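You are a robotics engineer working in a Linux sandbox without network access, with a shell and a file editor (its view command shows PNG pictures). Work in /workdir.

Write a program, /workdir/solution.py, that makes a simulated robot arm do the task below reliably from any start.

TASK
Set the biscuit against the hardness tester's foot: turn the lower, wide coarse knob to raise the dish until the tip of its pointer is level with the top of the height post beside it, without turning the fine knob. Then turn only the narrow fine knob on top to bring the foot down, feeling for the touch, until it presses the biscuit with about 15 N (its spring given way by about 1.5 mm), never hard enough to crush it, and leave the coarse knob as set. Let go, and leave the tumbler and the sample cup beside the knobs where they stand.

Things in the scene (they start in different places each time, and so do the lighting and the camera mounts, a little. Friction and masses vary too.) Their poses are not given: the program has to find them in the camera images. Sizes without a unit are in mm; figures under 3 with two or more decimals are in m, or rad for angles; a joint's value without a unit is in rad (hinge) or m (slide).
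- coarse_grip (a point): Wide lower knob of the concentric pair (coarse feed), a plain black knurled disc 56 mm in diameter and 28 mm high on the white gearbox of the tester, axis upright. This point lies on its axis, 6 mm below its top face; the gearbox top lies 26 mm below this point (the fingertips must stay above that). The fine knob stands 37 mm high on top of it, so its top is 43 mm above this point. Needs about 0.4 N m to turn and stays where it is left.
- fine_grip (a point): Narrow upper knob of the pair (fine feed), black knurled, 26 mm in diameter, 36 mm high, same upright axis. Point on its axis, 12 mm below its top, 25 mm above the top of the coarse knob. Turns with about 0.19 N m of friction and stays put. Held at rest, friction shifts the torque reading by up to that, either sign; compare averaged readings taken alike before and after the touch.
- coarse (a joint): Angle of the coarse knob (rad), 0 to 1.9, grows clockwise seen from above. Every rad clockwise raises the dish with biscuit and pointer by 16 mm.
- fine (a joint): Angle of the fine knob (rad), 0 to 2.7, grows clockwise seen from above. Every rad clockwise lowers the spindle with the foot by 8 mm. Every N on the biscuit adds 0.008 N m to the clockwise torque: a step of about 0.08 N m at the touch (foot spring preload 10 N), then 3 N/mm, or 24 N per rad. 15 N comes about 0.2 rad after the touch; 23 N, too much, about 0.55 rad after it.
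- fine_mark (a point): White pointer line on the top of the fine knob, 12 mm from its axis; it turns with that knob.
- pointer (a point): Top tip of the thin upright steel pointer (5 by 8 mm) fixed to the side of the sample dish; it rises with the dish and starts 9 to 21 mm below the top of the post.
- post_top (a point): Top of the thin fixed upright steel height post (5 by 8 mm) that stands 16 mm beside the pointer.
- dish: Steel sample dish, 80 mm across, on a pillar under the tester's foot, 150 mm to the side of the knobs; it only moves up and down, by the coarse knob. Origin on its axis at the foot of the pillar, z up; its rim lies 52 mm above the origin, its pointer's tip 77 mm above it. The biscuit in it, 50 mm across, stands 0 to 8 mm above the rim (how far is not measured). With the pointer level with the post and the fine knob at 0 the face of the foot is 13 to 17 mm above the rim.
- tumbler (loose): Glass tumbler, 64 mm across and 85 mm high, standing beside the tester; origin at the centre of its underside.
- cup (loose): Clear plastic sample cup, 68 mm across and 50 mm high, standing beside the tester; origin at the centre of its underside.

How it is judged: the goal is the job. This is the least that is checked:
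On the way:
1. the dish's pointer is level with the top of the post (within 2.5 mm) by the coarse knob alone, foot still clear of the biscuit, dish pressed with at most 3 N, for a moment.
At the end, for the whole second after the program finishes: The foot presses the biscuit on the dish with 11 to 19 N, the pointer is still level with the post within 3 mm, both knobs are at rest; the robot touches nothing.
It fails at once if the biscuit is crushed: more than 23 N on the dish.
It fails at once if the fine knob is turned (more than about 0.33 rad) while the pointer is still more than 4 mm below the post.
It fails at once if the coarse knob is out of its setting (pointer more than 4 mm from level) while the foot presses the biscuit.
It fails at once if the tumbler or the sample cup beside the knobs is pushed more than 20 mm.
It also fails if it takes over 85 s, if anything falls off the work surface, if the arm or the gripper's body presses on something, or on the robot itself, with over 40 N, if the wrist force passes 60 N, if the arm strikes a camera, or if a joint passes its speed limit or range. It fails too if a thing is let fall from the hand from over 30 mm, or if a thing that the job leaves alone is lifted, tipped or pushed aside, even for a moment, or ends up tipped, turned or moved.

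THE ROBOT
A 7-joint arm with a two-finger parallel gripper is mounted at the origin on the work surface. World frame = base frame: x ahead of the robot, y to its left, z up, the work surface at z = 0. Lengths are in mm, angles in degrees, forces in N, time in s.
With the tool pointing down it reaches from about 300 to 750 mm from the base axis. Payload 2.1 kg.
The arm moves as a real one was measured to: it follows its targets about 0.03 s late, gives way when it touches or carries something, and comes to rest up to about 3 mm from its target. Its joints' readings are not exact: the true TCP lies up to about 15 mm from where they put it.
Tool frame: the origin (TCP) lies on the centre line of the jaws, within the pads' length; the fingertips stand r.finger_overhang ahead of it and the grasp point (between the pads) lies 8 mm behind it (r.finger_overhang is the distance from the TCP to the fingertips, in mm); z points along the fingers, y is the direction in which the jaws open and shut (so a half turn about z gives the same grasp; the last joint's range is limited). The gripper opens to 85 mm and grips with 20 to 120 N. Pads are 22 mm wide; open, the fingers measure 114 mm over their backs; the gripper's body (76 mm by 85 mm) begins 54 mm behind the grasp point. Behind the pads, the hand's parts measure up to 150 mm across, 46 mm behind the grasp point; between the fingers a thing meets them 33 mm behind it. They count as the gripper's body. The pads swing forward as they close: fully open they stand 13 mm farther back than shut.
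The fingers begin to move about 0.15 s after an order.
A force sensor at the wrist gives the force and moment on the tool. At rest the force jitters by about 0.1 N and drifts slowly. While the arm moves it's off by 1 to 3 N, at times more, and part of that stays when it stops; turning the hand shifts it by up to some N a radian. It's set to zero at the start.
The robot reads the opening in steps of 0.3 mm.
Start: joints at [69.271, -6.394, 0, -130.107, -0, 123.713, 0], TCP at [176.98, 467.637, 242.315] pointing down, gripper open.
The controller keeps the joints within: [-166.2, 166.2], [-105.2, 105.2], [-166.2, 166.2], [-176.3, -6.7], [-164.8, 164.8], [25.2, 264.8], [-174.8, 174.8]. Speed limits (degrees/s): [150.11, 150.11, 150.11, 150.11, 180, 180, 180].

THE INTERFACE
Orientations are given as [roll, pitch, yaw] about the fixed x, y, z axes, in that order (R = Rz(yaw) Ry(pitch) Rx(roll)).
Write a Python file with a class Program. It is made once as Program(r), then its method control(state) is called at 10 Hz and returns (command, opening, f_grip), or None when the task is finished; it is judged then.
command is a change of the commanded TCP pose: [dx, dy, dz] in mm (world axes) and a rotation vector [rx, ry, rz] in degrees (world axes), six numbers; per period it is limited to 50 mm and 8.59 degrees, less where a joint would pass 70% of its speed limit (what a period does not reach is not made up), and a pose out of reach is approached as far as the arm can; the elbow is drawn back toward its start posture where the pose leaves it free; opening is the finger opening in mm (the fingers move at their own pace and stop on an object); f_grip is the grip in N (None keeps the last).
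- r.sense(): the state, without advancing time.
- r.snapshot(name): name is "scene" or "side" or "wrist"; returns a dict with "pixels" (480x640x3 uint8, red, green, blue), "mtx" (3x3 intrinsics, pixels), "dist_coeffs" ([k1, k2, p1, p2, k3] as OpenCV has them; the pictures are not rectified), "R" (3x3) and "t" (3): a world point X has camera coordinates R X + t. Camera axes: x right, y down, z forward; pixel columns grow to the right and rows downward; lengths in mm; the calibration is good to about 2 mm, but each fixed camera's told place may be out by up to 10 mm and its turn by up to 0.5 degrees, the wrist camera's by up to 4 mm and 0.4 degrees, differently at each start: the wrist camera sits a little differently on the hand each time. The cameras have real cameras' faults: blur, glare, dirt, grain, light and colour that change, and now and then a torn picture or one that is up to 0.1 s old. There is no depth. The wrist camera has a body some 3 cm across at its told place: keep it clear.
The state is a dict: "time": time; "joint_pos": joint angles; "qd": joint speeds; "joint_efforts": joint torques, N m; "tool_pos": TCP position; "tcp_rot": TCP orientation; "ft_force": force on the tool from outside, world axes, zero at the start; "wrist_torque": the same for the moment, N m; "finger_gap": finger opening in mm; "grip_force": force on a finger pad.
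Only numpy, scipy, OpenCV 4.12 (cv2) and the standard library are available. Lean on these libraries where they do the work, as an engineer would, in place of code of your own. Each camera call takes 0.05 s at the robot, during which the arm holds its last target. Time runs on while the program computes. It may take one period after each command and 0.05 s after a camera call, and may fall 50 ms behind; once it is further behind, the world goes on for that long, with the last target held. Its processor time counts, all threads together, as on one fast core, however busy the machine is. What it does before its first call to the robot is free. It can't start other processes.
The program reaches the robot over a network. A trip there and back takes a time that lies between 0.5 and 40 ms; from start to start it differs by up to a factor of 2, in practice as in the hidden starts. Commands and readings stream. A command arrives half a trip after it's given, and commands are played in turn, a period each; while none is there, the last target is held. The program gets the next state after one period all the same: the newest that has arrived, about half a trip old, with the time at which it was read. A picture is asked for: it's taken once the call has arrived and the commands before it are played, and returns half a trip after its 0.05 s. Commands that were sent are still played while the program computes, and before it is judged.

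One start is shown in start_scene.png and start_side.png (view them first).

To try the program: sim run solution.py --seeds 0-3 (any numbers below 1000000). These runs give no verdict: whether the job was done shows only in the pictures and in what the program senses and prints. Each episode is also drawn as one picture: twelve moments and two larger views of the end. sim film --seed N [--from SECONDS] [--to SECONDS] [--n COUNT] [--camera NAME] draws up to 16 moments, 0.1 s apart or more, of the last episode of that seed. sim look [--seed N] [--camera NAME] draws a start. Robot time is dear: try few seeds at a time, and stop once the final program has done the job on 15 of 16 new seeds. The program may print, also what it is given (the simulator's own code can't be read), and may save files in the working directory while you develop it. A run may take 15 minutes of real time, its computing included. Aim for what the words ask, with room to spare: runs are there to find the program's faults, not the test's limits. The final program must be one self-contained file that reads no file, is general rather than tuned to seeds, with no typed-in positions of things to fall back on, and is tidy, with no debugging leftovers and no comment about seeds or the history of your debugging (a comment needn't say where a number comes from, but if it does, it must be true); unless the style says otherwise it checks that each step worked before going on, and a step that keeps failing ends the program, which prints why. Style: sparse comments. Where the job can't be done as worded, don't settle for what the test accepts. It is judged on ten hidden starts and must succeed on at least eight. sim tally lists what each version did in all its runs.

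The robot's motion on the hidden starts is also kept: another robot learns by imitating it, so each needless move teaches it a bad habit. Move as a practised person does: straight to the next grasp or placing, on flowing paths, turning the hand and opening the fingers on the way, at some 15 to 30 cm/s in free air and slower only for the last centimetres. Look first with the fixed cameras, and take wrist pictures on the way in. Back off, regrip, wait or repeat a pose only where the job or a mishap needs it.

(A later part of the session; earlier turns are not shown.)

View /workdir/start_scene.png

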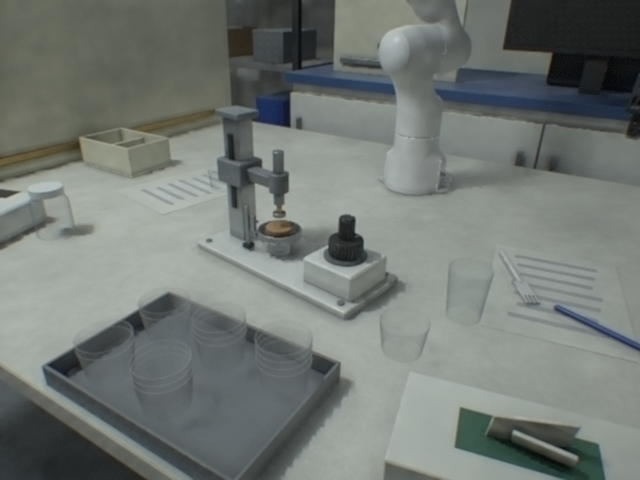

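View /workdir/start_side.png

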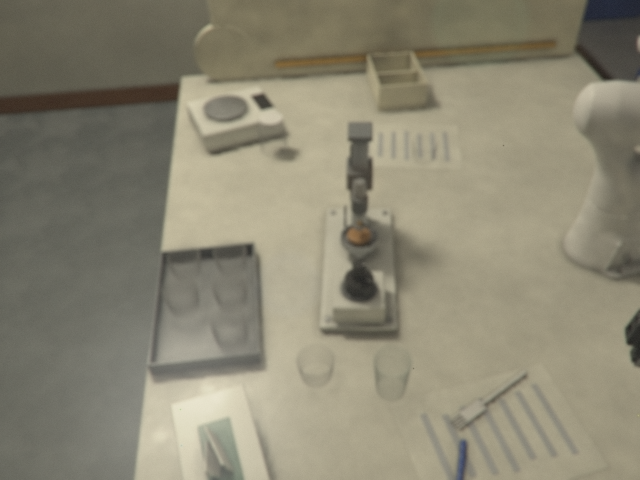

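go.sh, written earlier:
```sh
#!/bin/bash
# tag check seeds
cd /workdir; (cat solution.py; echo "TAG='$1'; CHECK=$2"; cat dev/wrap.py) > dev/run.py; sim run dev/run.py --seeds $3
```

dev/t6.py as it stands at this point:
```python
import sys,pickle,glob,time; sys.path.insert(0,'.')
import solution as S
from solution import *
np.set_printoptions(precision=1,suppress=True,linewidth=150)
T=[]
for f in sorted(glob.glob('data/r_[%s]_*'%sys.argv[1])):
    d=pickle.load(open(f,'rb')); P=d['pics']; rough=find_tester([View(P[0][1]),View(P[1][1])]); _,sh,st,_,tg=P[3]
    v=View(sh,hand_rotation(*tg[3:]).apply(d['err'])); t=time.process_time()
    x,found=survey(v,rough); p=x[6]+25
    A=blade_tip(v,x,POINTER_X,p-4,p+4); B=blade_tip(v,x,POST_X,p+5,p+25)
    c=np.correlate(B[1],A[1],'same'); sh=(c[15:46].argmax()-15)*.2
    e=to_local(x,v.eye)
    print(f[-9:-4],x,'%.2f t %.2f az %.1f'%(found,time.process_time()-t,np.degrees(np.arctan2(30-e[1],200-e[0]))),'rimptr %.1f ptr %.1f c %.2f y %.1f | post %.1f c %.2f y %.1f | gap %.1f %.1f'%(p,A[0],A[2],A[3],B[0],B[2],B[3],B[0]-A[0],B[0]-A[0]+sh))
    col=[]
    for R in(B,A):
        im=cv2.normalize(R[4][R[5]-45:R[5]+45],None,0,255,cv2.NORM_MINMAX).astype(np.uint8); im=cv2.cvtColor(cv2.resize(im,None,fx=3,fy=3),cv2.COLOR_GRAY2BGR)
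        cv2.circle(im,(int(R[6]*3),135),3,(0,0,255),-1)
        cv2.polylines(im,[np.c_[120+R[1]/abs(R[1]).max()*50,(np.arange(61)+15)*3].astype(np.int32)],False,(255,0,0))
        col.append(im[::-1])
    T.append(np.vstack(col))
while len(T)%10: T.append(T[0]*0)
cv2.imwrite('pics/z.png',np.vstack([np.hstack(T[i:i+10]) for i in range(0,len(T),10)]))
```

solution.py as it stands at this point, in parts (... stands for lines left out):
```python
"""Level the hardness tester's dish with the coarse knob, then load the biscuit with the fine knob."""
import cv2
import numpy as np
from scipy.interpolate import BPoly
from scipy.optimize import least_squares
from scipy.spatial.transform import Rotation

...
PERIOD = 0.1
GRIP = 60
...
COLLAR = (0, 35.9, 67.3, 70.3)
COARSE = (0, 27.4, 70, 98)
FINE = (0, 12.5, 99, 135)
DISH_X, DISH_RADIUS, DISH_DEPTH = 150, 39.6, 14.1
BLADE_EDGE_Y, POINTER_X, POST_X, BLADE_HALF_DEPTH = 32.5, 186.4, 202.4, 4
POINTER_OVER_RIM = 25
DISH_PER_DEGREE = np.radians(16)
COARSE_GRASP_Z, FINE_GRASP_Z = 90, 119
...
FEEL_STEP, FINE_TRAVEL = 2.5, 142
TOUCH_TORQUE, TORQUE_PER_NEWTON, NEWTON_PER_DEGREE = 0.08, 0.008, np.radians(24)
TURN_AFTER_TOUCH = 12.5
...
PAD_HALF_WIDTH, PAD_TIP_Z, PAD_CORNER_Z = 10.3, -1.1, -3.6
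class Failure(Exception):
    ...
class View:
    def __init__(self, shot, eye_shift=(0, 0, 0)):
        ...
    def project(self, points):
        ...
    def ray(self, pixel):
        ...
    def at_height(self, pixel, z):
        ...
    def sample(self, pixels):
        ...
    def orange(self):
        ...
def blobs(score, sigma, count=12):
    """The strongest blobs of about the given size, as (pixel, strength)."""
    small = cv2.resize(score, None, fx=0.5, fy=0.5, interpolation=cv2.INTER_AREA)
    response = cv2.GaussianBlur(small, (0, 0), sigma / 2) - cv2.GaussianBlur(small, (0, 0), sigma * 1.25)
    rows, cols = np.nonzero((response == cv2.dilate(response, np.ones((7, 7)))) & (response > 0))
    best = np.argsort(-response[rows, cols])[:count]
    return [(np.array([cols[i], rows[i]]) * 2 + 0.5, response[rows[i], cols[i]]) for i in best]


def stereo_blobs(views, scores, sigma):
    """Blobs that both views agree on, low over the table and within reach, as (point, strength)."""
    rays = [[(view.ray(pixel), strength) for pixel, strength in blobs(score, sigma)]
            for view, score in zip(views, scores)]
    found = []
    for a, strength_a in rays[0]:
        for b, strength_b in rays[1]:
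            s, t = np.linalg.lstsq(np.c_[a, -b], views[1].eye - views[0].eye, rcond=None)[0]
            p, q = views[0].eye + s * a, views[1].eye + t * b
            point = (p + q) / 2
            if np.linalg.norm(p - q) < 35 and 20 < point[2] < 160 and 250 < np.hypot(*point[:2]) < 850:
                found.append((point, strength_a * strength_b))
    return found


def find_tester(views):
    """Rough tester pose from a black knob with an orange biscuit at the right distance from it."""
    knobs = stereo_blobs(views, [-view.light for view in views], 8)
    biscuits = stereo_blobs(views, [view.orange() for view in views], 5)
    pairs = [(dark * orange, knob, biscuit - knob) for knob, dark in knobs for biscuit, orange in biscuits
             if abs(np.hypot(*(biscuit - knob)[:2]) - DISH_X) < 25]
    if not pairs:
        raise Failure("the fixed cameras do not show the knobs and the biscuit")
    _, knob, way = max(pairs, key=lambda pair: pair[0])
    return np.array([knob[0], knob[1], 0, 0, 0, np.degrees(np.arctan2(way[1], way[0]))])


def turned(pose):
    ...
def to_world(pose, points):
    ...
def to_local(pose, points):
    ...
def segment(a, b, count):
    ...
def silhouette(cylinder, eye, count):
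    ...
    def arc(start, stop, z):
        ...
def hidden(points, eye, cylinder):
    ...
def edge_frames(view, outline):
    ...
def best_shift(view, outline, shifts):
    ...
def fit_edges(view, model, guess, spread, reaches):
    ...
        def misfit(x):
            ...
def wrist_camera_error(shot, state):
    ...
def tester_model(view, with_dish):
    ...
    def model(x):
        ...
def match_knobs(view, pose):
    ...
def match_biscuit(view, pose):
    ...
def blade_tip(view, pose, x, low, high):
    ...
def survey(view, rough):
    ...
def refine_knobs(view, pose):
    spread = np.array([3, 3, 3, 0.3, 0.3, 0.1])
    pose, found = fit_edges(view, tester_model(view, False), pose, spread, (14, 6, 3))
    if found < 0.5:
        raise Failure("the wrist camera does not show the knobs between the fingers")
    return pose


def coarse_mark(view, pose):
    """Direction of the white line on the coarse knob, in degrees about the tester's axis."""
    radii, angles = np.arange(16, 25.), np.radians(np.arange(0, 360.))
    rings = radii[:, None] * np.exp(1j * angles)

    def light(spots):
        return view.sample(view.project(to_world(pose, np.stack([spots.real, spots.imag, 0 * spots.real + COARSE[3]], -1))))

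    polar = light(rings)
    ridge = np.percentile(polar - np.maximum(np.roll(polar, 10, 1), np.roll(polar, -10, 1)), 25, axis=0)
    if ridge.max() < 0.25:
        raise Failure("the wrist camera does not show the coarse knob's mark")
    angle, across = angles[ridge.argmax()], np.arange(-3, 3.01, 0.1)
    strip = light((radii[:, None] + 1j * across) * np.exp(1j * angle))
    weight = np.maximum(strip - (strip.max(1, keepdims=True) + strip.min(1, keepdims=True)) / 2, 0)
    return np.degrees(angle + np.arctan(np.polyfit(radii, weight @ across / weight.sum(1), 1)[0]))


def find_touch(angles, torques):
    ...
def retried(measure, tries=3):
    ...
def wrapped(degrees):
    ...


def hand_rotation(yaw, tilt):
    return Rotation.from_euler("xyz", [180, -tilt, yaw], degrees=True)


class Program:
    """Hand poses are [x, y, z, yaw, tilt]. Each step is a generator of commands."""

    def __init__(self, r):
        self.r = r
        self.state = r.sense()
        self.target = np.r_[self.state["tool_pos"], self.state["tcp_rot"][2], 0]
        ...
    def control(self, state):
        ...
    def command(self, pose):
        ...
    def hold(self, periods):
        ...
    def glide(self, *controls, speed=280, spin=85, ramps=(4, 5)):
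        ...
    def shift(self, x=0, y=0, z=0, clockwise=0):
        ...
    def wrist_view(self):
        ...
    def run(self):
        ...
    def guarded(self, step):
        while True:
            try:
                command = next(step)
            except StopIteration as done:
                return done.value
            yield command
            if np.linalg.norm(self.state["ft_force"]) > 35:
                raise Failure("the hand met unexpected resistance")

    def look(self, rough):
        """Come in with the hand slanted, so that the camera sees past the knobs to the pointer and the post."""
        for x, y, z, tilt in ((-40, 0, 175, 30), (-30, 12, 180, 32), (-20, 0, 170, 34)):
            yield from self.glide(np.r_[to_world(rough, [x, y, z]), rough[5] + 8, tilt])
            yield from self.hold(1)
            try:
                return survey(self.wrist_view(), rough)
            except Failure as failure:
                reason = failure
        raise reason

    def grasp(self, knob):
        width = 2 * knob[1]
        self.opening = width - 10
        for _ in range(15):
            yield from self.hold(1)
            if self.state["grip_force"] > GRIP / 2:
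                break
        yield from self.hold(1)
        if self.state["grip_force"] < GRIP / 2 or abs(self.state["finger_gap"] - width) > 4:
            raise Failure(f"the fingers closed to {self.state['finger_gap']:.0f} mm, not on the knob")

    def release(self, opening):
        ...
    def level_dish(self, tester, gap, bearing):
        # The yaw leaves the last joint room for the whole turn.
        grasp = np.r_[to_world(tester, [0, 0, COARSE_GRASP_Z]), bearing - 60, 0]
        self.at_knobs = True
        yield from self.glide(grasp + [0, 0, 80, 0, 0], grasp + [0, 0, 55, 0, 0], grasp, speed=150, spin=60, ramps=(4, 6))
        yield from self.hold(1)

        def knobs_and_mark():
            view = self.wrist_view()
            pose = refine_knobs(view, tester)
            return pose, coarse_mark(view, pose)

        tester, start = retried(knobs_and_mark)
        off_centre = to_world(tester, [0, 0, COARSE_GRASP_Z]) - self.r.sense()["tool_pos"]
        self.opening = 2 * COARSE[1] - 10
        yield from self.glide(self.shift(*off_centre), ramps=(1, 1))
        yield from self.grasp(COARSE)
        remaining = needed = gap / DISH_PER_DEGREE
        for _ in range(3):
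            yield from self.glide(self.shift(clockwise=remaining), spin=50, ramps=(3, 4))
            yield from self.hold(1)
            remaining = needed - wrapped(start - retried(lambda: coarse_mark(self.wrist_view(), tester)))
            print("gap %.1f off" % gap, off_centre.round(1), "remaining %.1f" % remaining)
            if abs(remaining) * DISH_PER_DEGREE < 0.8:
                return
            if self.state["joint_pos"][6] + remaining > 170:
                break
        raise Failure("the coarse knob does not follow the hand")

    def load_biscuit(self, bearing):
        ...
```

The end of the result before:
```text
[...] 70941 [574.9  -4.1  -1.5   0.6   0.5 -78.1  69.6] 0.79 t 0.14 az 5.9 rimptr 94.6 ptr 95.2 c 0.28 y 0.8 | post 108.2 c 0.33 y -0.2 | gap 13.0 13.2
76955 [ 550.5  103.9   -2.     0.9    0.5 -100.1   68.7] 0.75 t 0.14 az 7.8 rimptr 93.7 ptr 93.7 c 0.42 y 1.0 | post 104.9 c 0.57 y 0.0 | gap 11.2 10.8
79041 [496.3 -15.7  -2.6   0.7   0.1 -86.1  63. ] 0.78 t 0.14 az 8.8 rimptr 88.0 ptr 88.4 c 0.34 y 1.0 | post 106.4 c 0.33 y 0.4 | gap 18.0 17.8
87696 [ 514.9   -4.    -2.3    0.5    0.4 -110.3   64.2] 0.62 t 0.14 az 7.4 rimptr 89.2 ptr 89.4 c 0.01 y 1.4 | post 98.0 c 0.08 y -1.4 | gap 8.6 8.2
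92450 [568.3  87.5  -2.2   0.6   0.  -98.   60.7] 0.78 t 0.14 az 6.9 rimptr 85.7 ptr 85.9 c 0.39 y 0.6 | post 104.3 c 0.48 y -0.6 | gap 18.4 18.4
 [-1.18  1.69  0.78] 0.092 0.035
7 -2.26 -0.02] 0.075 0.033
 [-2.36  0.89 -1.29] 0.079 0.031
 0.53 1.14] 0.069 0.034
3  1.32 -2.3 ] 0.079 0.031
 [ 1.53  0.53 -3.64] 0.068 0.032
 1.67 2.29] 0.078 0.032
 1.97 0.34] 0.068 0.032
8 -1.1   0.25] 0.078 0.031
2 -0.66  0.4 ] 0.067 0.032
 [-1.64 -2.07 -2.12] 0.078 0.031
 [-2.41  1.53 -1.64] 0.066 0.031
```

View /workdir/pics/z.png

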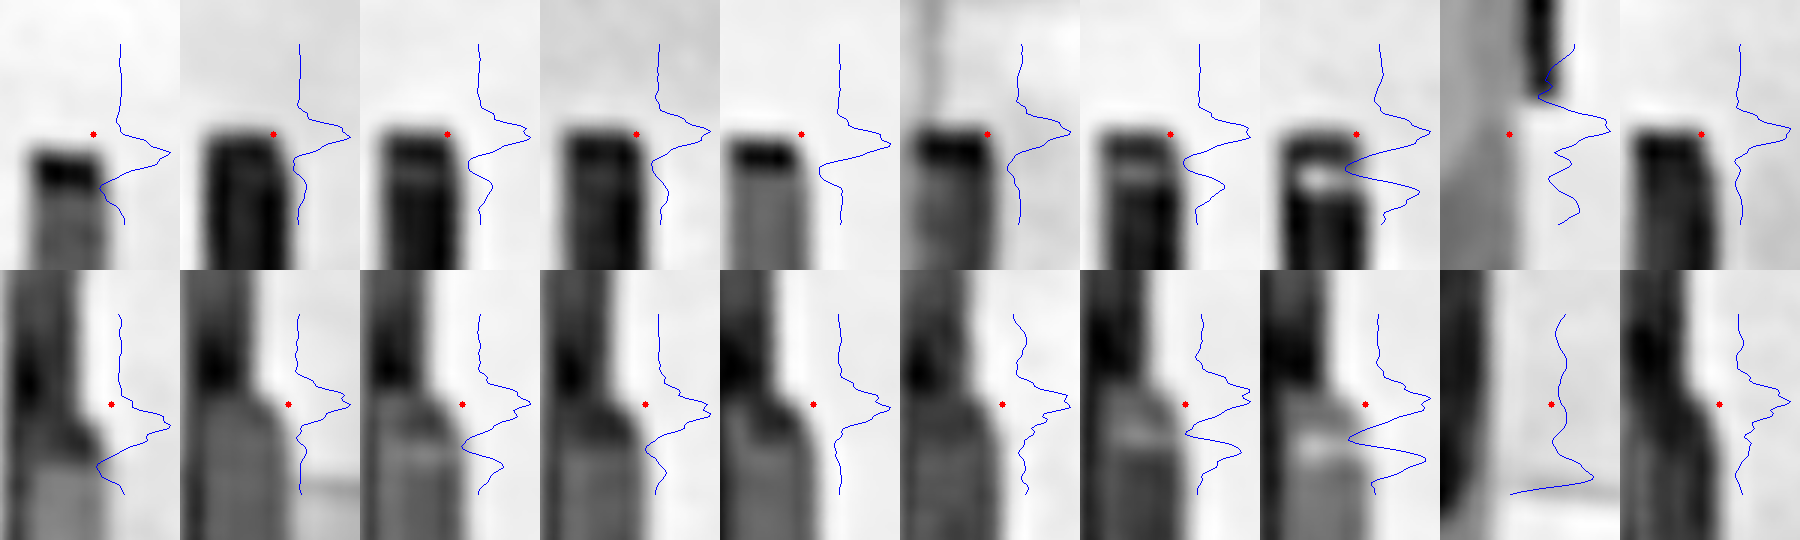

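```bash
cd /workdir; cat > solution.py <<'E'
"""Level the hardness tester's dish with the coarse knob, then load the biscuit with the fine knob."""
import cv2
import numpy as np
from scipy.interpolate import BPoly
from scipy.optimize import least_squares
from scipy.spatial.transform import Rotation

cv2.setNumThreads(1)
PERIOD, GRIP, FORCE_LIMIT = 0.1, 60, 35

# Shape of the tester, in mm. Its frame: origin under the knobs, x toward the dish, z up.
# Cylinders are (x, radius, bottom, top).
COLLAR = (0, 35.9, 67.3, 70.3)
COARSE = (0, 27.4, 70, 98)
FINE = (0, 12.5, 99, 135)
DISH_X, DISH_RADIUS, DISH_DEPTH, POINTER_OVER_RIM = 150, 39.6, 14.1, 25
POINTER_EDGE, POST_EDGE = (190.4, 32.5), (206.4, 32.5)  # their far, outer upright edges
COARSE_GRASP_Z, FINE_GRASP_Z = 90, 119

# The feeds, in degrees, mm, N and N m.
DISH_PER_DEGREE = np.radians(16)
FEEL_STEP, FINE_TRAVEL, TURN_AFTER_TOUCH = 2.5, 142, 12.5
TOUCH_TORQUE, TORQUE_PER_NEWTON, NEWTON_PER_DEGREE = 0.08, 0.008, np.radians(24)

# Outline of an open pad in the tool frame.
PAD_HALF_WIDTH, PAD_TIP_Z, PAD_CORNER_Z = 10.3, -1.1, -3.6


class Failure(Exception):
    pass


def retried(measure, tries=3):
    for _ in range(tries - 1):
        try:
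            return measure()
        except Failure:
            pass
    return measure()


def wrapped(degrees):
    return (degrees + 180) % 360 - 180


def turned(pose):
    return Rotation.from_euler("xyz", pose[3:6], degrees=True).as_matrix()


def to_world(pose, points):
    return np.asarray(points, float) @ turned(pose).T + pose[:3]


def to_local(pose, points):
    return (points - pose[:3]) @ turned(pose)


def hand_rotation(yaw, tilt):
    return Rotation.from_euler("xyz", [180, -tilt, yaw], degrees=True)


class View:
    def __init__(self, shot, eye_shift=(0, 0, 0)):
        self.rgb = np.ascontiguousarray(shot["pixels"])
        self.K, self.dist, self.R = (np.array(shot[k], float) for k in ("mtx", "dist_coeffs", "R"))
        self.eye = -self.R.T @ shot["t"] + eye_shift
        grey = cv2.cvtColor(self.rgb, cv2.COLOR_RGB2GRAY).astype(np.float32)
        self.light = cv2.log(cv2.GaussianBlur(grey, (0, 0), 0.8) + 15)

    def project(self, points):
        cam = (points - self.eye) @ self.R.T
        xy = cam[..., :2] / cam[..., 2:]
        r2 = (xy ** 2).sum(-1, keepdims=True)
        k1, k2, _, _, k3 = self.dist
        return xy * (1 + r2 * (k1 + r2 * (k2 + r2 * k3))) * self.K.diagonal()[:2] + self.K[:2, 2]

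    def ray(self, pixel):
        return self.R.T @ np.append(cv2.undistortPoints(pixel.reshape(1, 1, 2), self.K, self.dist), 1)

    def sample(self, pixels):
        return cv2.remap(self.light, pixels.astype(np.float32), None, cv2.INTER_CUBIC,
                         borderMode=cv2.BORDER_REPLICATE)

    def light_at(self, pose, x, y, z):
        return self.sample(self.project(to_world(pose, np.stack(np.broadcast_arrays(x, y, z), -1))))

    def orange(self):
        rgb = cv2.blur(self.rgb, (3, 3)).astype(np.float32) + 8
        return cv2.log(rgb[..., 0] / rgb[..., 2])


def blobs(score, sigma, count=12):
    """The strongest blobs of about the given size, as (pixel, strength)."""
    small = cv2.resize(score, None, fx=0.5, fy=0.5, interpolation=cv2.INTER_AREA)
    response = cv2.GaussianBlur(small, (0, 0), sigma / 2) - cv2.GaussianBlur(small, (0, 0), sigma * 1.25)
    rows, cols = np.nonzero((response == cv2.dilate(response, np.ones((7, 7)))) & (response > 0))
    best = np.argsort(-response[rows, cols])[:count]
    return [(np.array([cols[i], rows[i]]) * 2 + 0.5, response[rows[i], cols[i]]) for i in best]


def stereo_blobs(views, scores, sigma):
    """Blobs that both views agree on, low over the table and within reach, as (point, strength)."""
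    rays = [[(view.ray(pixel), strength) for pixel, strength in blobs(score, sigma)]
            for view, score in zip(views, scores)]
    found = []
    for a, strength_a in rays[0]:
        for b, strength_b in rays[1]:
            s, t = np.linalg.lstsq(np.c_[a, -b], views[1].eye - views[0].eye, rcond=None)[0]
            p, q = views[0].eye + s * a, views[1].eye + t * b
            point = (p + q) / 2
            if np.linalg.norm(p - q) < 35 and 20 < point[2] < 160 and 250 < np.hypot(*point[:2]) < 850:
                found.append((point, strength_a * strength_b))
    return found


def find_tester(views):
    """Rough tester pose from a black knob with an orange biscuit at the right distance from it."""
    knobs = stereo_blobs(views, [-view.light for view in views], 8)
    biscuits = stereo_blobs(views, [view.orange() for view in views], 5)
    pairs = [(dark * orange, knob, biscuit - knob) for knob, dark in knobs for biscuit, orange in biscuits
             if abs(np.hypot(*(biscuit - knob)[:2]) - DISH_X) < 25]
    if not pairs:
        raise Failure("the fixed cameras do not show the knobs and the biscuit")
    _, knob, way = max(pairs, key=lambda pair: pair[0])
    return np.array([knob[0], knob[1], 0, 0, 0, np.degrees(np.arctan2(way[1], way[0]))])


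def segment(a, b, count):
    """A straight outline. An outline is a list of edge points, each paired with one a little farther along."""
    along = np.linspace(0.1, 0.9, count)[:, None] + [0, 0.01]
    return np.add(a, along[..., None] * np.subtract(b, a))


def silhouette(cylinder, eye, count):
    """Outline of a cylinder seen from above; its first `count` points are the near bottom arc."""
    x, radius, bottom, top = cylinder
    facing = np.arctan2(eye[1], eye[0] - x)
    half = np.arccos(min(radius / np.hypot(eye[0] - x, eye[1]), 1))

    def arc(start, stop, z):
        angle = facing + np.linspace(start, stop, count)[:, None] + [0, 0.01]
        return np.stack([x + radius * np.cos(angle), radius * np.sin(angle), np.full_like(angle, z)], -1)

    near, far = arc(-half, half, bottom), arc(half, 2 * np.pi - half, top)
    sides = int((top - bottom) / 4)
    return np.vstack([near, segment(near[-1, 0], far[0, 0], sides), far, segment(far[-1, 0], near[0, 0], sides)])


def clear_of_knobs(outline, eye):
    for x, radius, bottom, top in (COLLAR, COARSE, FINE):
        points = outline[:, 0]
        way, offset = eye - points, points[:, :2] - [x, 0]
        enter = np.maximum((bottom - 1 - points[:, 2]) / way[:, 2], 0)
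        leave = (top - 0.01 - points[:, 2]) / way[:, 2]
        nearest = np.clip(-(offset * way[:, :2]).sum(1) / (way[:, :2] ** 2).sum(1), enter, leave)
        miss = np.linalg.norm(offset + nearest[:, None] * way[:, :2], axis=1)
        outline = outline[(leave <= 0) | (miss > radius - 0.3)]
    return outline


def knobs_outline(eye):
    parts = [silhouette(COLLAR, eye, 30), silhouette(COARSE, eye, 16)[16:], silhouette(FINE, eye, 12)[12:]]
    return clear_of_knobs(np.vstack(parts), eye)


def dish_outline(eye, rim):
    return clear_of_knobs(silhouette((DISH_X, DISH_RADIUS, rim - DISH_DEPTH, rim), eye, 30), eye)


def edge_frames(view, outline):
    ends = view.project(outline)
    along = ends[:, 1] - ends[:, 0]
    along /= np.linalg.norm(along, axis=1, keepdims=True)
    return ends[:, 0], along, along[:, ::-1] * [-1, 1]


def best_shift(view, pose, outline, grid):
    """The shift, out of a grid of them, that leaves most of the outline darker inside than outside."""
    shifts = grid.reshape(3, -1).T
    outward = 2.5 * edge_frames(view, to_world(pose, outline))[2]
    pixels = view.project(to_world(pose, outline[:, 0] + shifts[:, None]))
    contrast = view.sample(pixels + outward) - view.sample(pixels - outward)
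    return shifts[np.clip(contrast, -0.2, 0.2).sum(1).argmax()]


def fit_edges(view, place, guess, spread, reaches):
    """Fit place(x), the outline of something dark, to the picture. Returns x and the share of the outline found."""
    x = guess
    for reach in reaches:
        pixels, along, outward = edge_frames(view, place(x))
        steps = np.arange(-reach, reach + 0.1, 0.25)
        lines = pixels[:, None] + steps[:, None] * outward[:, None]
        profile = sum(view.sample(lines + k * along[:, None]) for k in (-1, 0, 1)) / 3
        slope = np.gradient(profile, 0.25, axis=1)
        peak = (slope[:, 1:-1] >= slope[:, :-2]) & (slope[:, 1:-1] >= slope[:, 2:]) & (slope[:, 1:-1] > 0.025)
        best = (peak * slope[:, 1:-1] * np.exp(-(steps[1:-1] / reach) ** 2)).argmax(1) + 1
        edge = pixels + steps[best, None] * outward
        inside = ((pixels > 2) & (pixels < np.array(view.light.shape[::-1]) - 3)).all(1)
        seen = inside & peak.any(1)

        def misfit(x):
            return ((view.project(place(x)[:, 0]) - edge) * outward).sum(1)[seen]

        for _ in range(2):
            weight = 1 / np.hypot(max(reach / 4, 0.5), misfit(x))
            x = least_squares(lambda y: np.r_[weight * misfit(y), (y - guess) / spread], x,
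                              x_scale=spread, max_nfev=2).x
    return x, (abs(misfit(x)) < 1).sum() / max(inside.sum(), 1)


def wrist_camera_error(view, state):
    """Where the wrist camera sits, less its told place, in the tool frame; zero if the fingers do not show it."""
    tool = np.r_[state["tool_pos"], state["tcp_rot"]]
    w, y = PAD_HALF_WIDTH, state["finger_gap"] / 2
    pad = np.vstack([segment([-w, y + 6, PAD_CORNER_Z], [-w, y + 1, PAD_CORNER_Z], 8),
                     segment([-w + 3, y, PAD_TIP_Z], [w - 3, y, PAD_TIP_Z], 10),
                     segment([w, y, PAD_TIP_Z - 5], [w, y, PAD_TIP_Z - 22], 10)])
    outline = np.vstack([pad[:, ::-1], pad * [1, -1, 1]])
    guess = best_shift(view, tool, outline, np.mgrid[-6:6.1:0.75, -6:6.1:0.75, -3:3.1:3])
    shift, found = fit_edges(view, lambda x: to_world(tool, outline + x), guess, np.full(3, 3.0), (6, 3))
    return -shift if found > 0.6 and np.linalg.norm(shift) < 8 else np.zeros(3)


def locate_tester(view, rough):
    """Tester pose and height of the dish's rim, from a wrist picture that shows the knobs and the dish."""
    pose, rim = rough.copy(), COLLAR[2]
    knobs = knobs_outline(to_local(pose, view.eye))
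    pose[:3] = to_world(pose, best_shift(view, pose, knobs, np.mgrid[-36:37:2, -36:37:2, 0:1]))
    eye = to_local(pose, view.eye)
    _, aside, up = best_shift(view, pose, dish_outline(eye, rim), np.mgrid[0:1, -18:19, -16:17])
    pose[5] += np.degrees(aside / DISH_X)
    rim += up
    eye = to_local(pose, view.eye)
    knobs, dish = knobs_outline(eye), dish_outline(eye, rim)
    x, found = fit_edges(view, lambda x: to_world(x, np.vstack([knobs, dish + [0, 0, x[6]]])),
                         np.r_[pose, 0], np.array([10, 10, 10, 1, 1, 2, 5.0]), (8, 4, 2.5))
    if found < 0.5:
        raise Failure("the wrist camera does not show the knobs and the dish")
    return x[:6], rim + x[6]


def locate_knobs(view, pose):
    knobs = knobs_outline(to_local(pose, view.eye))
    pose, found = fit_edges(view, lambda x: to_world(x, knobs), pose, np.array([3, 3, 3, 0.3, 0.3, 0.1]), (14, 6, 3))
    if found < 0.45:
        raise Failure("the wrist camera does not show the knobs between the fingers")
    return pose


def blade_tip(view, pose, edge, low, high):
    """Height of the dark top corner on the given edge, and the upward slope of the brightness around it."""
    y, z = np.arange(-6, 6, 0.2), np.arange(low - 9, high + 9, 0.2)
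    patch = view.light_at(pose, edge[0], edge[1] + y, z[:, None])
    block = cv2.blur(patch, (9, 21))
    rows, cols = np.ogrid[45:len(z) - 45, 20:43]
    blade = np.maximum(block[rows - 12, cols - 6], block[rows - 30, cols - 6])
    corner = np.minimum(block[rows - 12, cols + 12], block[rows + 12, cols - 6]) - blade
    if corner.max() < 0.1:
        raise Failure("the wrist camera does not show the tips of the pointer and the post")
    i, j = np.unravel_index(corner.argmax(), corner.shape)
    row, col = rows[i, 0], cols[0, j]
    return z[row], np.gradient(patch[row - 30:row + 31, col - 10:col - 1].mean(1))


def pointer_gap(view, pose, rim):
    """How far the pointer's tip stands below the top of the post."""
    expected = rim + POINTER_OVER_RIM
    pointer, pointer_slope = blade_tip(view, pose, POINTER_EDGE, expected - 5, expected + 5)
    post, post_slope = blade_tip(view, pose, POST_EDGE, pointer + 5, pointer + 25)
    # The two tips are lit alike, so matching one against the other cancels their highlights.
    lag = np.correlate(post_slope, pointer_slope, "same")[15:46].argmax() - 15
    gap = post - pointer + 0.2 * lag
    if not 7.5 < gap < 22.5:
        raise Failure(f"the pointer seems to be {gap:.0f} mm below the post, which cannot be")
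    return gap


def coarse_mark(view, pose):
    """Direction of the white line on the coarse knob, in degrees about the tester's axis."""
    def light(spots):
        return view.light_at(pose, spots.real, spots.imag, COARSE[3])

    radii, angles, across = np.arange(16, 25.0), np.radians(np.arange(360)), np.arange(-3, 3.01, 0.1)
    polar = light(radii[:, None] * np.exp(1j * angles))
    ridge = np.percentile(polar - np.maximum(np.roll(polar, 10, 1), np.roll(polar, -10, 1)), 25, axis=0)
    if ridge.max() < 0.2:
        raise Failure("the wrist camera does not show the coarse knob's mark")
    angle = angles[ridge.argmax()]
    strip = light((radii[:, None] + 1j * across) * np.exp(1j * angle))
    weight = np.maximum(strip - (strip.max(1, keepdims=True) + strip.min(1, keepdims=True)) / 2, 1e-9)
    return np.degrees(angle + np.arctan(np.polyfit(radii, weight @ across / weight.sum(1), 1)[0]))


def find_touch(angles, torques):
    """The angle at which the torque stepped up and stayed up, and the torque before it; or None."""
    for i in range(4, len(torques) - 1):
        free = np.median(torques[max(0, i - 12):i - 1])
        level = free + TOUCH_TORQUE / 2
        if min(torques[i:i + 2]) > level and np.median(torques[i:]) > level:
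            return np.interp(level, torques[i - 1:i + 1], angles[i - 1:i + 1]), free
    return None


class Program:
    """Hand poses are [x, y, z, yaw, tilt]. Each step is a generator of commands."""

    def __init__(self, r):
        self.r = r
        self.state = r.sense()
        self.target = np.r_[self.state["tool_pos"], self.state["tcp_rot"][2], 0]
        self.opening = 85
        self.camera_error = np.zeros(3)
        self.at_knobs = False
        self.leaving = False
        self.steps = self.job()

    def control(self, state):
        self.state = state
        if not self.leaving:
            try:
                if np.linalg.norm(state["ft_force"]) > FORCE_LIMIT:
                    raise Failure("the hand met unexpected resistance")
                return next(self.steps)
            except Failure as failure:
                print("Stopped:", failure)
            except StopIteration:
                pass
            self.leaving, self.steps = True, self.leave()
        return next(self.steps, None)

    def command(self, pose):
        turn = hand_rotation(*pose[3:]) * hand_rotation(*self.target[3:]).inv()
        change = np.r_[pose[:3] - self.target[:3], turn.as_rotvec(degrees=True)]
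        self.target = pose
        return change, self.opening, GRIP

    def shifted(self, x=0, y=0, z=0, clockwise=0):
        return self.target + [x, y, z, -clockwise, 0]

    def hold(self):
        yield self.command(self.target)

    def glide(self, *controls, speed=280, spin=85, ramps=(4, 5)):
        """Follow a Bezier curve from the present target, easing in and out over so many periods."""
        path = BPoly(np.array([self.target, *controls])[:, None], [0, 1])(np.linspace(0, 1, 100))
        moves = np.diff(path, axis=0)
        cost = np.maximum(np.linalg.norm(moves[:, :3], axis=1) / speed, np.linalg.norm(moves[:, 3:], axis=1) / spin)
        clock = np.r_[0, cost.cumsum()]
        tick = np.arange(np.ceil(clock[-1] / PERIOD + sum(ramps) / 2)) + 0.5
        pace = np.sin(np.pi / 2 * np.minimum(1, np.minimum(tick / ramps[0], tick[::-1] / ramps[1]))) ** 2
        for moment in pace.cumsum() / pace.sum() * clock[-1]:
            yield self.command(np.array([np.interp(moment, clock, column) for column in path.T]))

    def wrist_view(self):
        return View(self.r.snapshot("wrist"), hand_rotation(*self.target[3:]).apply(self.camera_error))

    def grasp(self, knob):
        width = 2 * knob[1]
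        self.opening = width - 10
        for _ in range(15):
            yield from self.hold()
            if self.state["grip_force"] > GRIP / 2:
                break
        yield from self.hold()
        if self.state["grip_force"] < GRIP / 2 or abs(self.state["finger_gap"] - width) > 4:
            raise Failure(f"the fingers closed to {self.state['finger_gap']:.0f} mm, not on the knob")

    def release(self):
        """Open the fingers; returns whether they came clear."""
        self.opening = min(self.state["finger_gap"] + 20, 85)
        for _ in range(15):
            yield from self.hold()
            if self.state["finger_gap"] > self.opening - 16:
                return True
        return False

    def job(self):
        rough = retried(lambda: find_tester([View(self.r.snapshot(name)) for name in ("scene", "side")]))
        self.camera_error = wrist_camera_error(self.wrist_view(), self.state)
        tester, gap = yield from self.look(rough)
        # With the hand upright, the last joint stands at about this bearing less the hand's yaw.
        bearing = np.degrees(np.arctan2(tester[1], tester[0]))
        yield from self.level_dish(tester, gap, bearing - 60)
        yield from self.take_fine_knob(bearing - 22)
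        load = yield from self.load_biscuit()
        print(f"Dish raised by {gap:.1f} mm; biscuit pressed with about {load:.1f} N")

    def look(self, rough):
        """Come in with the hand slanted, so that the camera sees past the knobs to the pointer and the post."""
        for x, y, z, yaw, tilt in ((-30, -4, 182, 10, 30), (-22, 10, 176, 16, 34), (-15, -12, 176, 4, 28)):
            yield from self.glide(np.r_[to_world(rough, [x, y, z]), rough[5] + yaw, tilt])
            yield from self.hold()
            view = self.wrist_view()
            try:
                rough, rim = locate_tester(view, rough)
                return rough, pointer_gap(view, rough, rim)
            except Failure as failure:
                reason = failure
        raise reason

    def level_dish(self, tester, gap, yaw):
        def knobs_and_mark():
            view = self.wrist_view()
            pose = locate_knobs(view, tester)
            return pose, coarse_mark(view, pose)

        grasp, up = np.r_[to_world(tester, [0, 0, COARSE_GRASP_Z]), yaw, 0], np.array([0, 0, 1, 0, 0])
        self.at_knobs = True
        yield from self.glide(grasp + 80 * up, grasp + 55 * up, grasp, speed=150, spin=60, ramps=(4, 6))
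        yield from self.hold()
        tester, start = retried(knobs_and_mark)
        off_centre = to_world(tester, [0, 0, COARSE_GRASP_Z]) - self.r.sense()["tool_pos"]
        yield self.command(self.shifted(*off_centre))
        yield from self.grasp(COARSE)

        remaining = needed = gap / DISH_PER_DEGREE
        for _ in range(3):
            yield from self.glide(self.shifted(clockwise=remaining), spin=50, ramps=(3, 4))
            yield from self.hold()
            remaining = needed - wrapped(start - retried(lambda: coarse_mark(self.wrist_view(), tester)))
            if abs(remaining) * DISH_PER_DEGREE < 1:
                return
            if self.state["joint_pos"][6] + remaining > 170:
                break
        raise Failure("the coarse knob does not follow the hand")

    def take_fine_knob(self, yaw):
        if not (yield from self.release()):
            raise Failure("the fingers do not let go of the coarse knob")
        rise = FINE_GRASP_Z - COARSE_GRASP_Z
        grasp = np.r_[self.shifted(z=rise)[:3], yaw, 0]
        for command in self.glide(self.shifted(z=0.7 * rise), grasp, ramps=(3, 4)):
            yield command
            if self.target[2] > grasp[2] - 5:
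                self.opening = 42
        yield from self.grasp(FINE)

    def load_biscuit(self):
        """Turn steadily, so that friction stays the same, to a set angle past the step in the torque."""
        first_yaw = self.state["tcp_rot"][2]
        angles, torques = [], []
        ordered, goal, touch = 0, FINE_TRAVEL, None
        while goal - ordered > 0.3:
            step = min(goal - ordered, FEEL_STEP)
            ordered += step
            yield self.command(self.shifted(clockwise=step))
            angle = wrapped(first_yaw - self.state["tcp_rot"][2])
            if angle > 3:
                angles.append(angle)
                torques.append(self.state["wrist_torque"][2])
            touch = find_touch(angles, torques)
            goal = touch[0] + TURN_AFTER_TOUCH if touch else FINE_TRAVEL
            if not touch and len(torques) > 8 and min(torques[-3:]) > np.median(torques) + 1.5 * TOUCH_TORQUE:
                raise Failure("the fine knob grew stiff without a clear touch")
        if not touch:
            raise Failure("the foot did not touch the biscuit within the fine knob's travel")
        yield from self.hold()

        angles, torques = np.array(angles), np.array(torques)
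        loads = (torques - touch[1]) / TORQUE_PER_NEWTON + (ordered - angles) * NEWTON_PER_DEGREE
        load = loads[angles > touch[0]][1:].mean()
        if not 11 < load < 19:
            raise Failure(f"the torque shows {load:.1f} N on the biscuit instead of 15 N")
        return load

    def leave(self):
        if not self.at_knobs:
            return
        if (yield from self.release()):
            yield from self.glide(self.shifted(z=60), speed=150)
        else:
            print("Stopped: the fingers do not open")
E
cat > dev/t6.py <<'E'
import sys,pickle,glob,time; sys.path.insert(0,'.')
import solution as S
from solution import *
np.set_printoptions(precision=1,suppress=True,linewidth=150)
_f=S.fit_edges; F=[]
def fe(*a):
    r=_f(*a); F.append(round(float(r[1]),2)); return r
S.fit_edges=fe
T=[]
for f in sorted(glob.glob('data/r_[%s]_*'%sys.argv[1])):
    F.clear(); d=pickle.load(open(f,'rb')); P=d['pics']; rough=find_tester([View(P[0][1]),View(P[1][1])]); _,sh,st,_,tg=P[3]
    err=wrist_camera_error(View(P[2][1]),P[2][2]); W=lambda p:View(p[1],hand_rotation(*p[4][3:]).apply(err))
    v=W(P[3]); t=time.process_time()
    try:
        x,rim=locate_tester(v,rough); gap=pointer_gap(v,x,rim); t=time.process_time()-t; p=blade_tip(v,x,POINTER_EDGE,rim+20,rim+30)[0]
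        e=to_local(x,v.eye); out='%s %s az %.1f rim+25 %.1f ptr %.1f gap %.1f t %.2f'%(f[-9:-4],x-rough,np.degrees(np.arctan2(30-e[1],200-e[0])),rim+25,p,gap,t)
        if len(P)>6:
            y=locate_knobs(W(P[4]),x); m0=coarse_mark(W(P[4]),y); k=6 if '_a_' in f else 5; m1=coarse_mark(W(P[k]),y); out+=' d %s mark %.1f turned %.1f mm  ptr+mark %.1f'%((y-x)[:3],wrapped(m0),wrapped(m0-m1)*DISH_PER_DEGREE,p+(wrapped(m0)+90)*DISH_PER_DEGREE)
        print(out,F)
        if P[-1][0]=='scene' and len(P)>6:
            v=W(P[-2]); y=x.copy(); y[:3]=to_world(y,best_shift(v,y,knobs_outline(to_local(y,v.eye)),np.mgrid[-10:11:1,-10:11:1,-4:5:2])); y=locate_knobs(v,y)
            c=v.project(to_world(y,[194,30,104])); z=7
            im=cv2.resize(cv2.getRectSubPix(v.rgb,(56,50),tuple(c-[12,0]))[...,::-1],None,fx=z,fy=z,interpolation=cv2.INTER_CUBIC); im=cv2.normalize(im,None,0,255,cv2.NORM_MINMAX)
            try:
                a,sa=blade_tip(v,y,POINTER_EDGE,98,112); b,sb=blade_tip(v,y,POST_EDGE,100,114); lv=b-a+.2*(np.correlate(sb,sa,'same')[15:46].argmax()-15)
            except Failure: lv=np.nan
            T.append(cv2.putText(im[::-1,::-1].copy(),'%s %.1f'%(f[-9:-4],lv),(5,20),0,.7,(0,0,255),2))
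    except Failure as e: print(f,e,F)
while len(T)%4: T.append(T[0]*0)
cv2.imwrite('pics/z.png',np.vstack([np.hstack(T[i:i+4]) for i in range(0,len(T),4)]))
E
python3 dev/t6.py ab
```

View /workdir/pics/z.png

```text
39509 [ 6.9  9.  -1.5  1.4  0.   3.1] az 5.9 rim+25 90.0 ptr 91.2 gap 17.4 t 0.07 d [-0.9 -1.9 -0.3] mark -102.2 turned 16.6 mm  ptr+mark 87.8 [1.0, 0.76, 0.75]
64245 [ 8.2 -3.7 -2.1  1.2  0.1  0.6] az 7.7 rim+25 91.8 ptr 91.4 gap 13.8 t 0.07 d [ 0.1 -0.9 -0.1] mark -110.5 turned 13.5 mm  ptr+mark 85.6 [0.98, 0.89, 0.71]
34635 [ 5.1 -2.9 -2.4  0.7  0.8  0.6] az 7.2 rim+25 89.0 ptr 90.0 gap 19.2 t 0.06 d [-0.2 -0.4  0.3] mark -95.3 turned 19.8 mm  ptr+mark 88.5 [1.0, 0.86, 0.74]
52209 [ 7.4  2.2 -1.8  1.1 -0.   1. ] az 7.3 rim+25 87.2 ptr 89.2 gap 17.0 t 0.07 d [-0.8 -1.1 -0.1] mark -99.6 turned 17.3 mm  ptr+mark 86.5 [1.0, 0.68, 0.67]
66004 [11.3 13.6 -2.4  0.1  0.7  1. ] az 8.7 rim+25 90.3 ptr 92.3 gap 16.0 t 0.06 d [-0.7 -1.6  0.2] mark -101.3 turned 18.0 mm  ptr+mark 89.2 [0.93, 0.75, 0.67]
70941 [ -1.6 -10.3  -1.5   0.6   0.6   0.9] az 5.9 rim+25 94.8 ptr 95.4 gap 13.2 t 0.06 d [-1.5 -3.4 -0.7] mark -116.6 turned -0.0 mm  ptr+mark 88.0 [1.0, 0.77, 0.77]
76955 [ 5.6 -7.5 -2.1  0.9  0.7 -1.1] az 7.8 rim+25 94.0 ptr 94.4 gap 10.8 t 0.06 d [-0.8 -0.6 -0.2] mark -114.0 turned 11.2 mm  ptr+mark 87.7 [1.0, 0.78, 0.78]
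79041 [10.2  4.9 -2.6  0.7 -0.1 -0.9] az 8.8 rim+25 86.9 ptr 87.9 gap 17.8 t 0.06 d [-0.9 -0.6 -0.4] mark -94.5 turned 18.5 mm  ptr+mark 86.6 [1.0, 0.78, 0.71]
87696 [-10.3 -17.7  -2.4   0.6   0.8   1.5] az 5.1 rim+25 88.0 ptr 89.0 gap 17.6 t 0.07 d [-1.5 -1.6  0.2] mark -91.8 turned 0.0 mm  ptr+mark 88.5 [1.0, 0.85, 0.64]
92450 [ 3.5  4.8 -2.2  0.5  0.2  1.2] az 6.9 rim+25 86.4 ptr 86.6 gap 18.4 t 0.07 d [-0.9 -0.7  0.7] mark -92.0 turned 18.6 mm  ptr+mark 86.1 [0.89, 0.8, 0.64]
```

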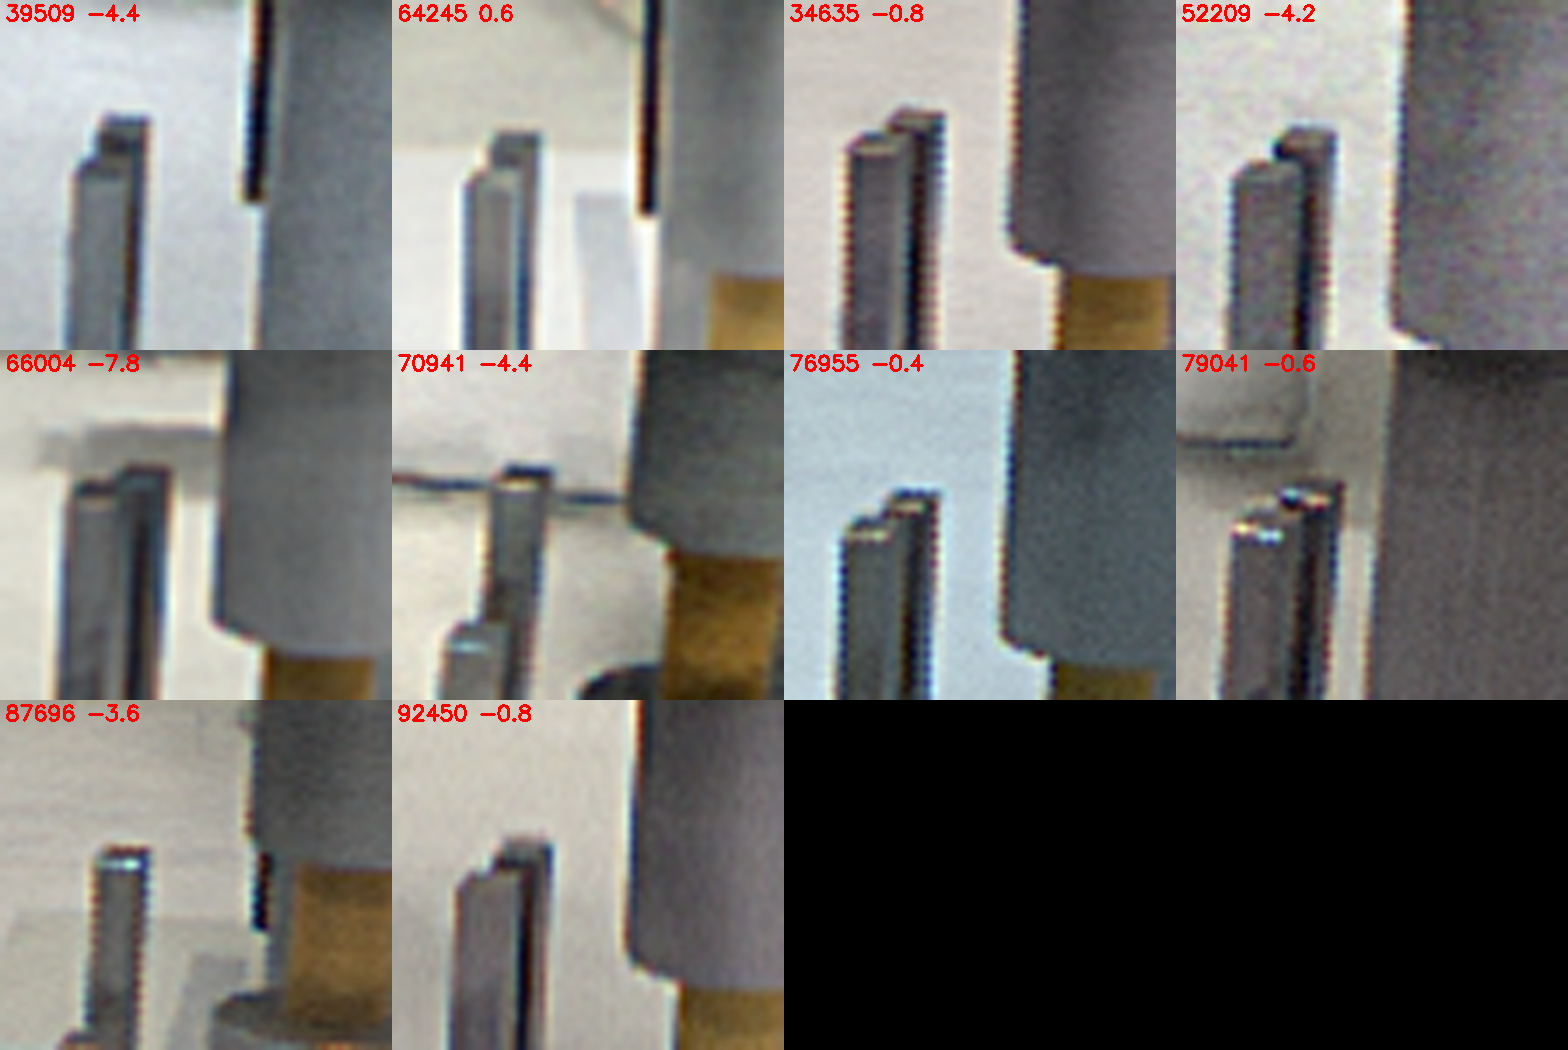

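```bash
cd /workdir; python3 - <<'E'
s=open('dev/t6.py').read()
a=s.index("            try:\n                a,sa"); b=s.index("            T.append")
s=s[:a]+'''            ys=np.arange(27,39,.1); pr=v.light_at(y,182.4,ys,np.arange(92,99,.5)[:,None]).mean(0); dy=ys[np.gradient(pr).argmax()]-32.5
            zs=np.arange(98,116,.1)
            def top(X,Y):
                g=np.gradient(v.light_at(y,X,np.array(Y)+dy,zs[:,None]).mean(1)); g=np.convolve(g,np.ones(7),'same'); pk=np.nonzero((g>.6*g.max())&(g>=np.roll(g,1))&(g>=np.roll(g,-1)))[0]; return zs[pk[-1]]
            lv=top(206.4,[28.5,29,29.5,30])-top(190.4,[30.8,31.2,31.6])
'''+s[b:]
open('dev/t6.py','w').write(s)
E
python3 dev/t6.py b >/dev/null; cp pics/z.png pics/zb.png; dev/go.sh c 1 2,9-15 | grep -v drawn; python3 dev/t6.py c
```

View /workdir/pics/z.png

```text
seed 2: stopped at 16.05 s: the program stopped with an error, or used up its computing time (16.05 s)
  peaks (forces smoothed over 0.04 s; joint_speed as a share of its limit): {'wrist_N': 16.38, 'joint_speed': 0.71}
  printed:
    Traceback (most recent call last):
      File "/workdir/dev/run.py", line 490, in control
        if s.extra is not None: s.state=st; c=next(s.extra,None)
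                                              ~~~~^^^^^^^^^^^^^^
      File "/workdir/dev/run.py", line 500, in check
        yield from s.hold(2)
                   ~~~~~~^^^
    TypeError: Program.hold() takes 1 positional argument but 2 were given
    Dish raised by 17.4 mm; biscuit pressed with about 15.6 N
    end at 13.9
seed 9: stopped at 15.67 s: the program stopped with an error, or used up its computing time (15.67 s, 0.05 s of it while the program computed)
  peaks (forces smoothed over 0.04 s; joint_speed as a share of its limit): {'wrist_N': 15.55, 'joint_speed': 0.74}
  printed:
    Traceback (most recent call last):
      File "/workdir/dev/run.py", line 490, in control
        if s.extra is not None: s.state=st; c=next(s.extra,None)
                                              ~~~~^^^^^^^^^^^^^^
      File "/workdir/dev/run.py", line 500, in check
        yield from s.hold(2)
                   ~~~~~~^^^
    TypeError: Program.hold() takes 1 positional argument but 2 were given
    Dish raised by 13.2 mm; biscuit pressed with about 15.1 N
    end at 13.3
seed 10: stopped at 14.02 s: the program stopped with an error, or used up its computing time (14.02 s)
  peaks (forces smoothed over 0.04 s; joint_speed as a share of its limit): {'wrist_N': 15.35, 'joint_speed': 0.72}
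  printed:
    Traceback (most recent call last):
      File "/workdir/dev/run.py", line 490, in control
        if s.extra is not None: s.state=st; c=next(s.extra,None)
                                              ~~~~^^^^^^^^^^^^^^
      File "/workdir/dev/run.py", line 500, in check
        yield from s.hold(2)
                   ~~~~~~^^^
    TypeError: Program.hold() takes 1 positional argument but 2 were given
    Dish raised by 13.2 mm; biscuit pressed with about 14.8 N
    end at 12.2
seed 11: stopped at 15.57 s: the program stopped with an error, or used up its computing time (15.57 s, 0.05 s of it while the program computed)
  peaks (forces smoothed over 0.04 s; joint_speed as a share of its limit): {'wrist_N': 15.85, 'joint_speed': 0.68}
  printed:
    Traceback (most recent call last):
      File "/workdir/dev/run.py", line 490, in control
        if s.extra is not None: s.state=st; c=next(s.extra,None)
                                              ~~~~^^^^^^^^^^^^^^
      File "/workdir/dev/run.py", line 500, in check
        yield from s.hold(2)
                   ~~~~~~^^^
    TypeError: Program.hold() takes 1 positional argument but 2 were given
    Dish raised by 16.4 mm; biscuit pressed with about 14.9 N
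    end at 13.7
seed 12: stopped at 14.57 s: the program stopped with an error, or used up its computing time (14.57 s, 0.05 s of it while the program computed)
  peaks (forces smoothed over 0.04 s; joint_speed as a share of its limit): {'wrist_N': 14.52, 'joint_speed': 0.64}
  printed:
    Traceback (most recent call last):
      File "/workdir/dev/run.py", line 490, in control
        if s.extra is not None: s.state=st; c=next(s.extra,None)
                                              ~~~~^^^^^^^^^^^^^^
      File "/workdir/dev/run.py", line 500, in check
        yield from s.hold(2)
                   ~~~~~~^^^
    TypeError: Program.hold() takes 1 positional argument but 2 were given
    Dish raised by 19.0 mm; biscuit pressed with about 16.6 N
    end at 12.9
seed 13: stopped at 14.22 s: the program stopped with an error, or used up its computing time (14.22 s)
  peaks (forces smoothed over 0.04 s; joint_speed as a share of its limit): {'wrist_N': 15.29, 'joint_speed': 0.67}
  printed:
    Traceback (most recent call last):
      File "/workdir/dev/run.py", line 490, in control
        if s.extra is not None: s.state=st; c=next(s.extra,None)
                                              ~~~~^^^^^^^^^^^^^^
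      File "/workdir/dev/run.py", line 500, in check
        yield from s.hold(2)
                   ~~~~~~^^^
    TypeError: Program.hold() takes 1 positional argument but 2 were given
    Dish raised by 19.6 mm; biscuit pressed with about 14.2 N
    end at 12.5
seed 14: stopped at 15.02 s: the program stopped with an error, or used up its computing time (15.02 s)
  peaks (forces smoothed over 0.04 s; joint_speed as a share of its limit): {'wrist_N': 15.17, 'joint_speed': 0.74}
  printed:
    Traceback (most recent call last):
      File "/workdir/dev/run.py", line 490, in control
        if s.extra is not None: s.state=st; c=next(s.extra,None)
                                              ~~~~^^^^^^^^^^^^^^
      File "/workdir/dev/run.py", line 500, in check
        yield from s.hold(2)
                   ~~~~~~^^^
    TypeError: Program.hold() takes 1 positional argument but 2 were given
    Dish raised by 14.6 mm; biscuit pressed with about 15.3 N
    end at 12.8
seed 15: stopped at 14.52 s: the program stopped with an error, or used up its computing time (14.52 s)
  peaks (forces smoothed over 0.04 s; joint_speed as a share of its limit): {'wrist_N': 10.37, 'joint_speed': 0.6}
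  printed:
    Traceback (most recent call last):
      File "/workdir/dev/run.py", line 490, in control
        if s.extra is not None: s.state=st; c=next(s.extra,None)
                                              ~~~~^^^^^^^^^^^^^^
      File "/workdir/dev/run.py", line 500, in check
        yield from s.hold(2)
                   ~~~~~~^^^
    TypeError: Program.hold() takes 1 positional argument but 2 were given
    Dish raised by 21.2 mm; biscuit pressed with about 15.5 N
    end at 12.6
8 run
Traceback (most recent call last):
  File "/workdir/dev/t6.py", line 32, in <module>
    cv2.imwrite('pics/z.png',np.vstack([np.hstack(T[i:i+4]) for i in range(0,len(T),4)]))
                             ~~~~~~~~~^^^^^^^^^^^^^^^^^^^^^^^^^^^^^^^^^^^^^^^^^^^^^^^^^^
ValueError: need at least one array to concatenate
```

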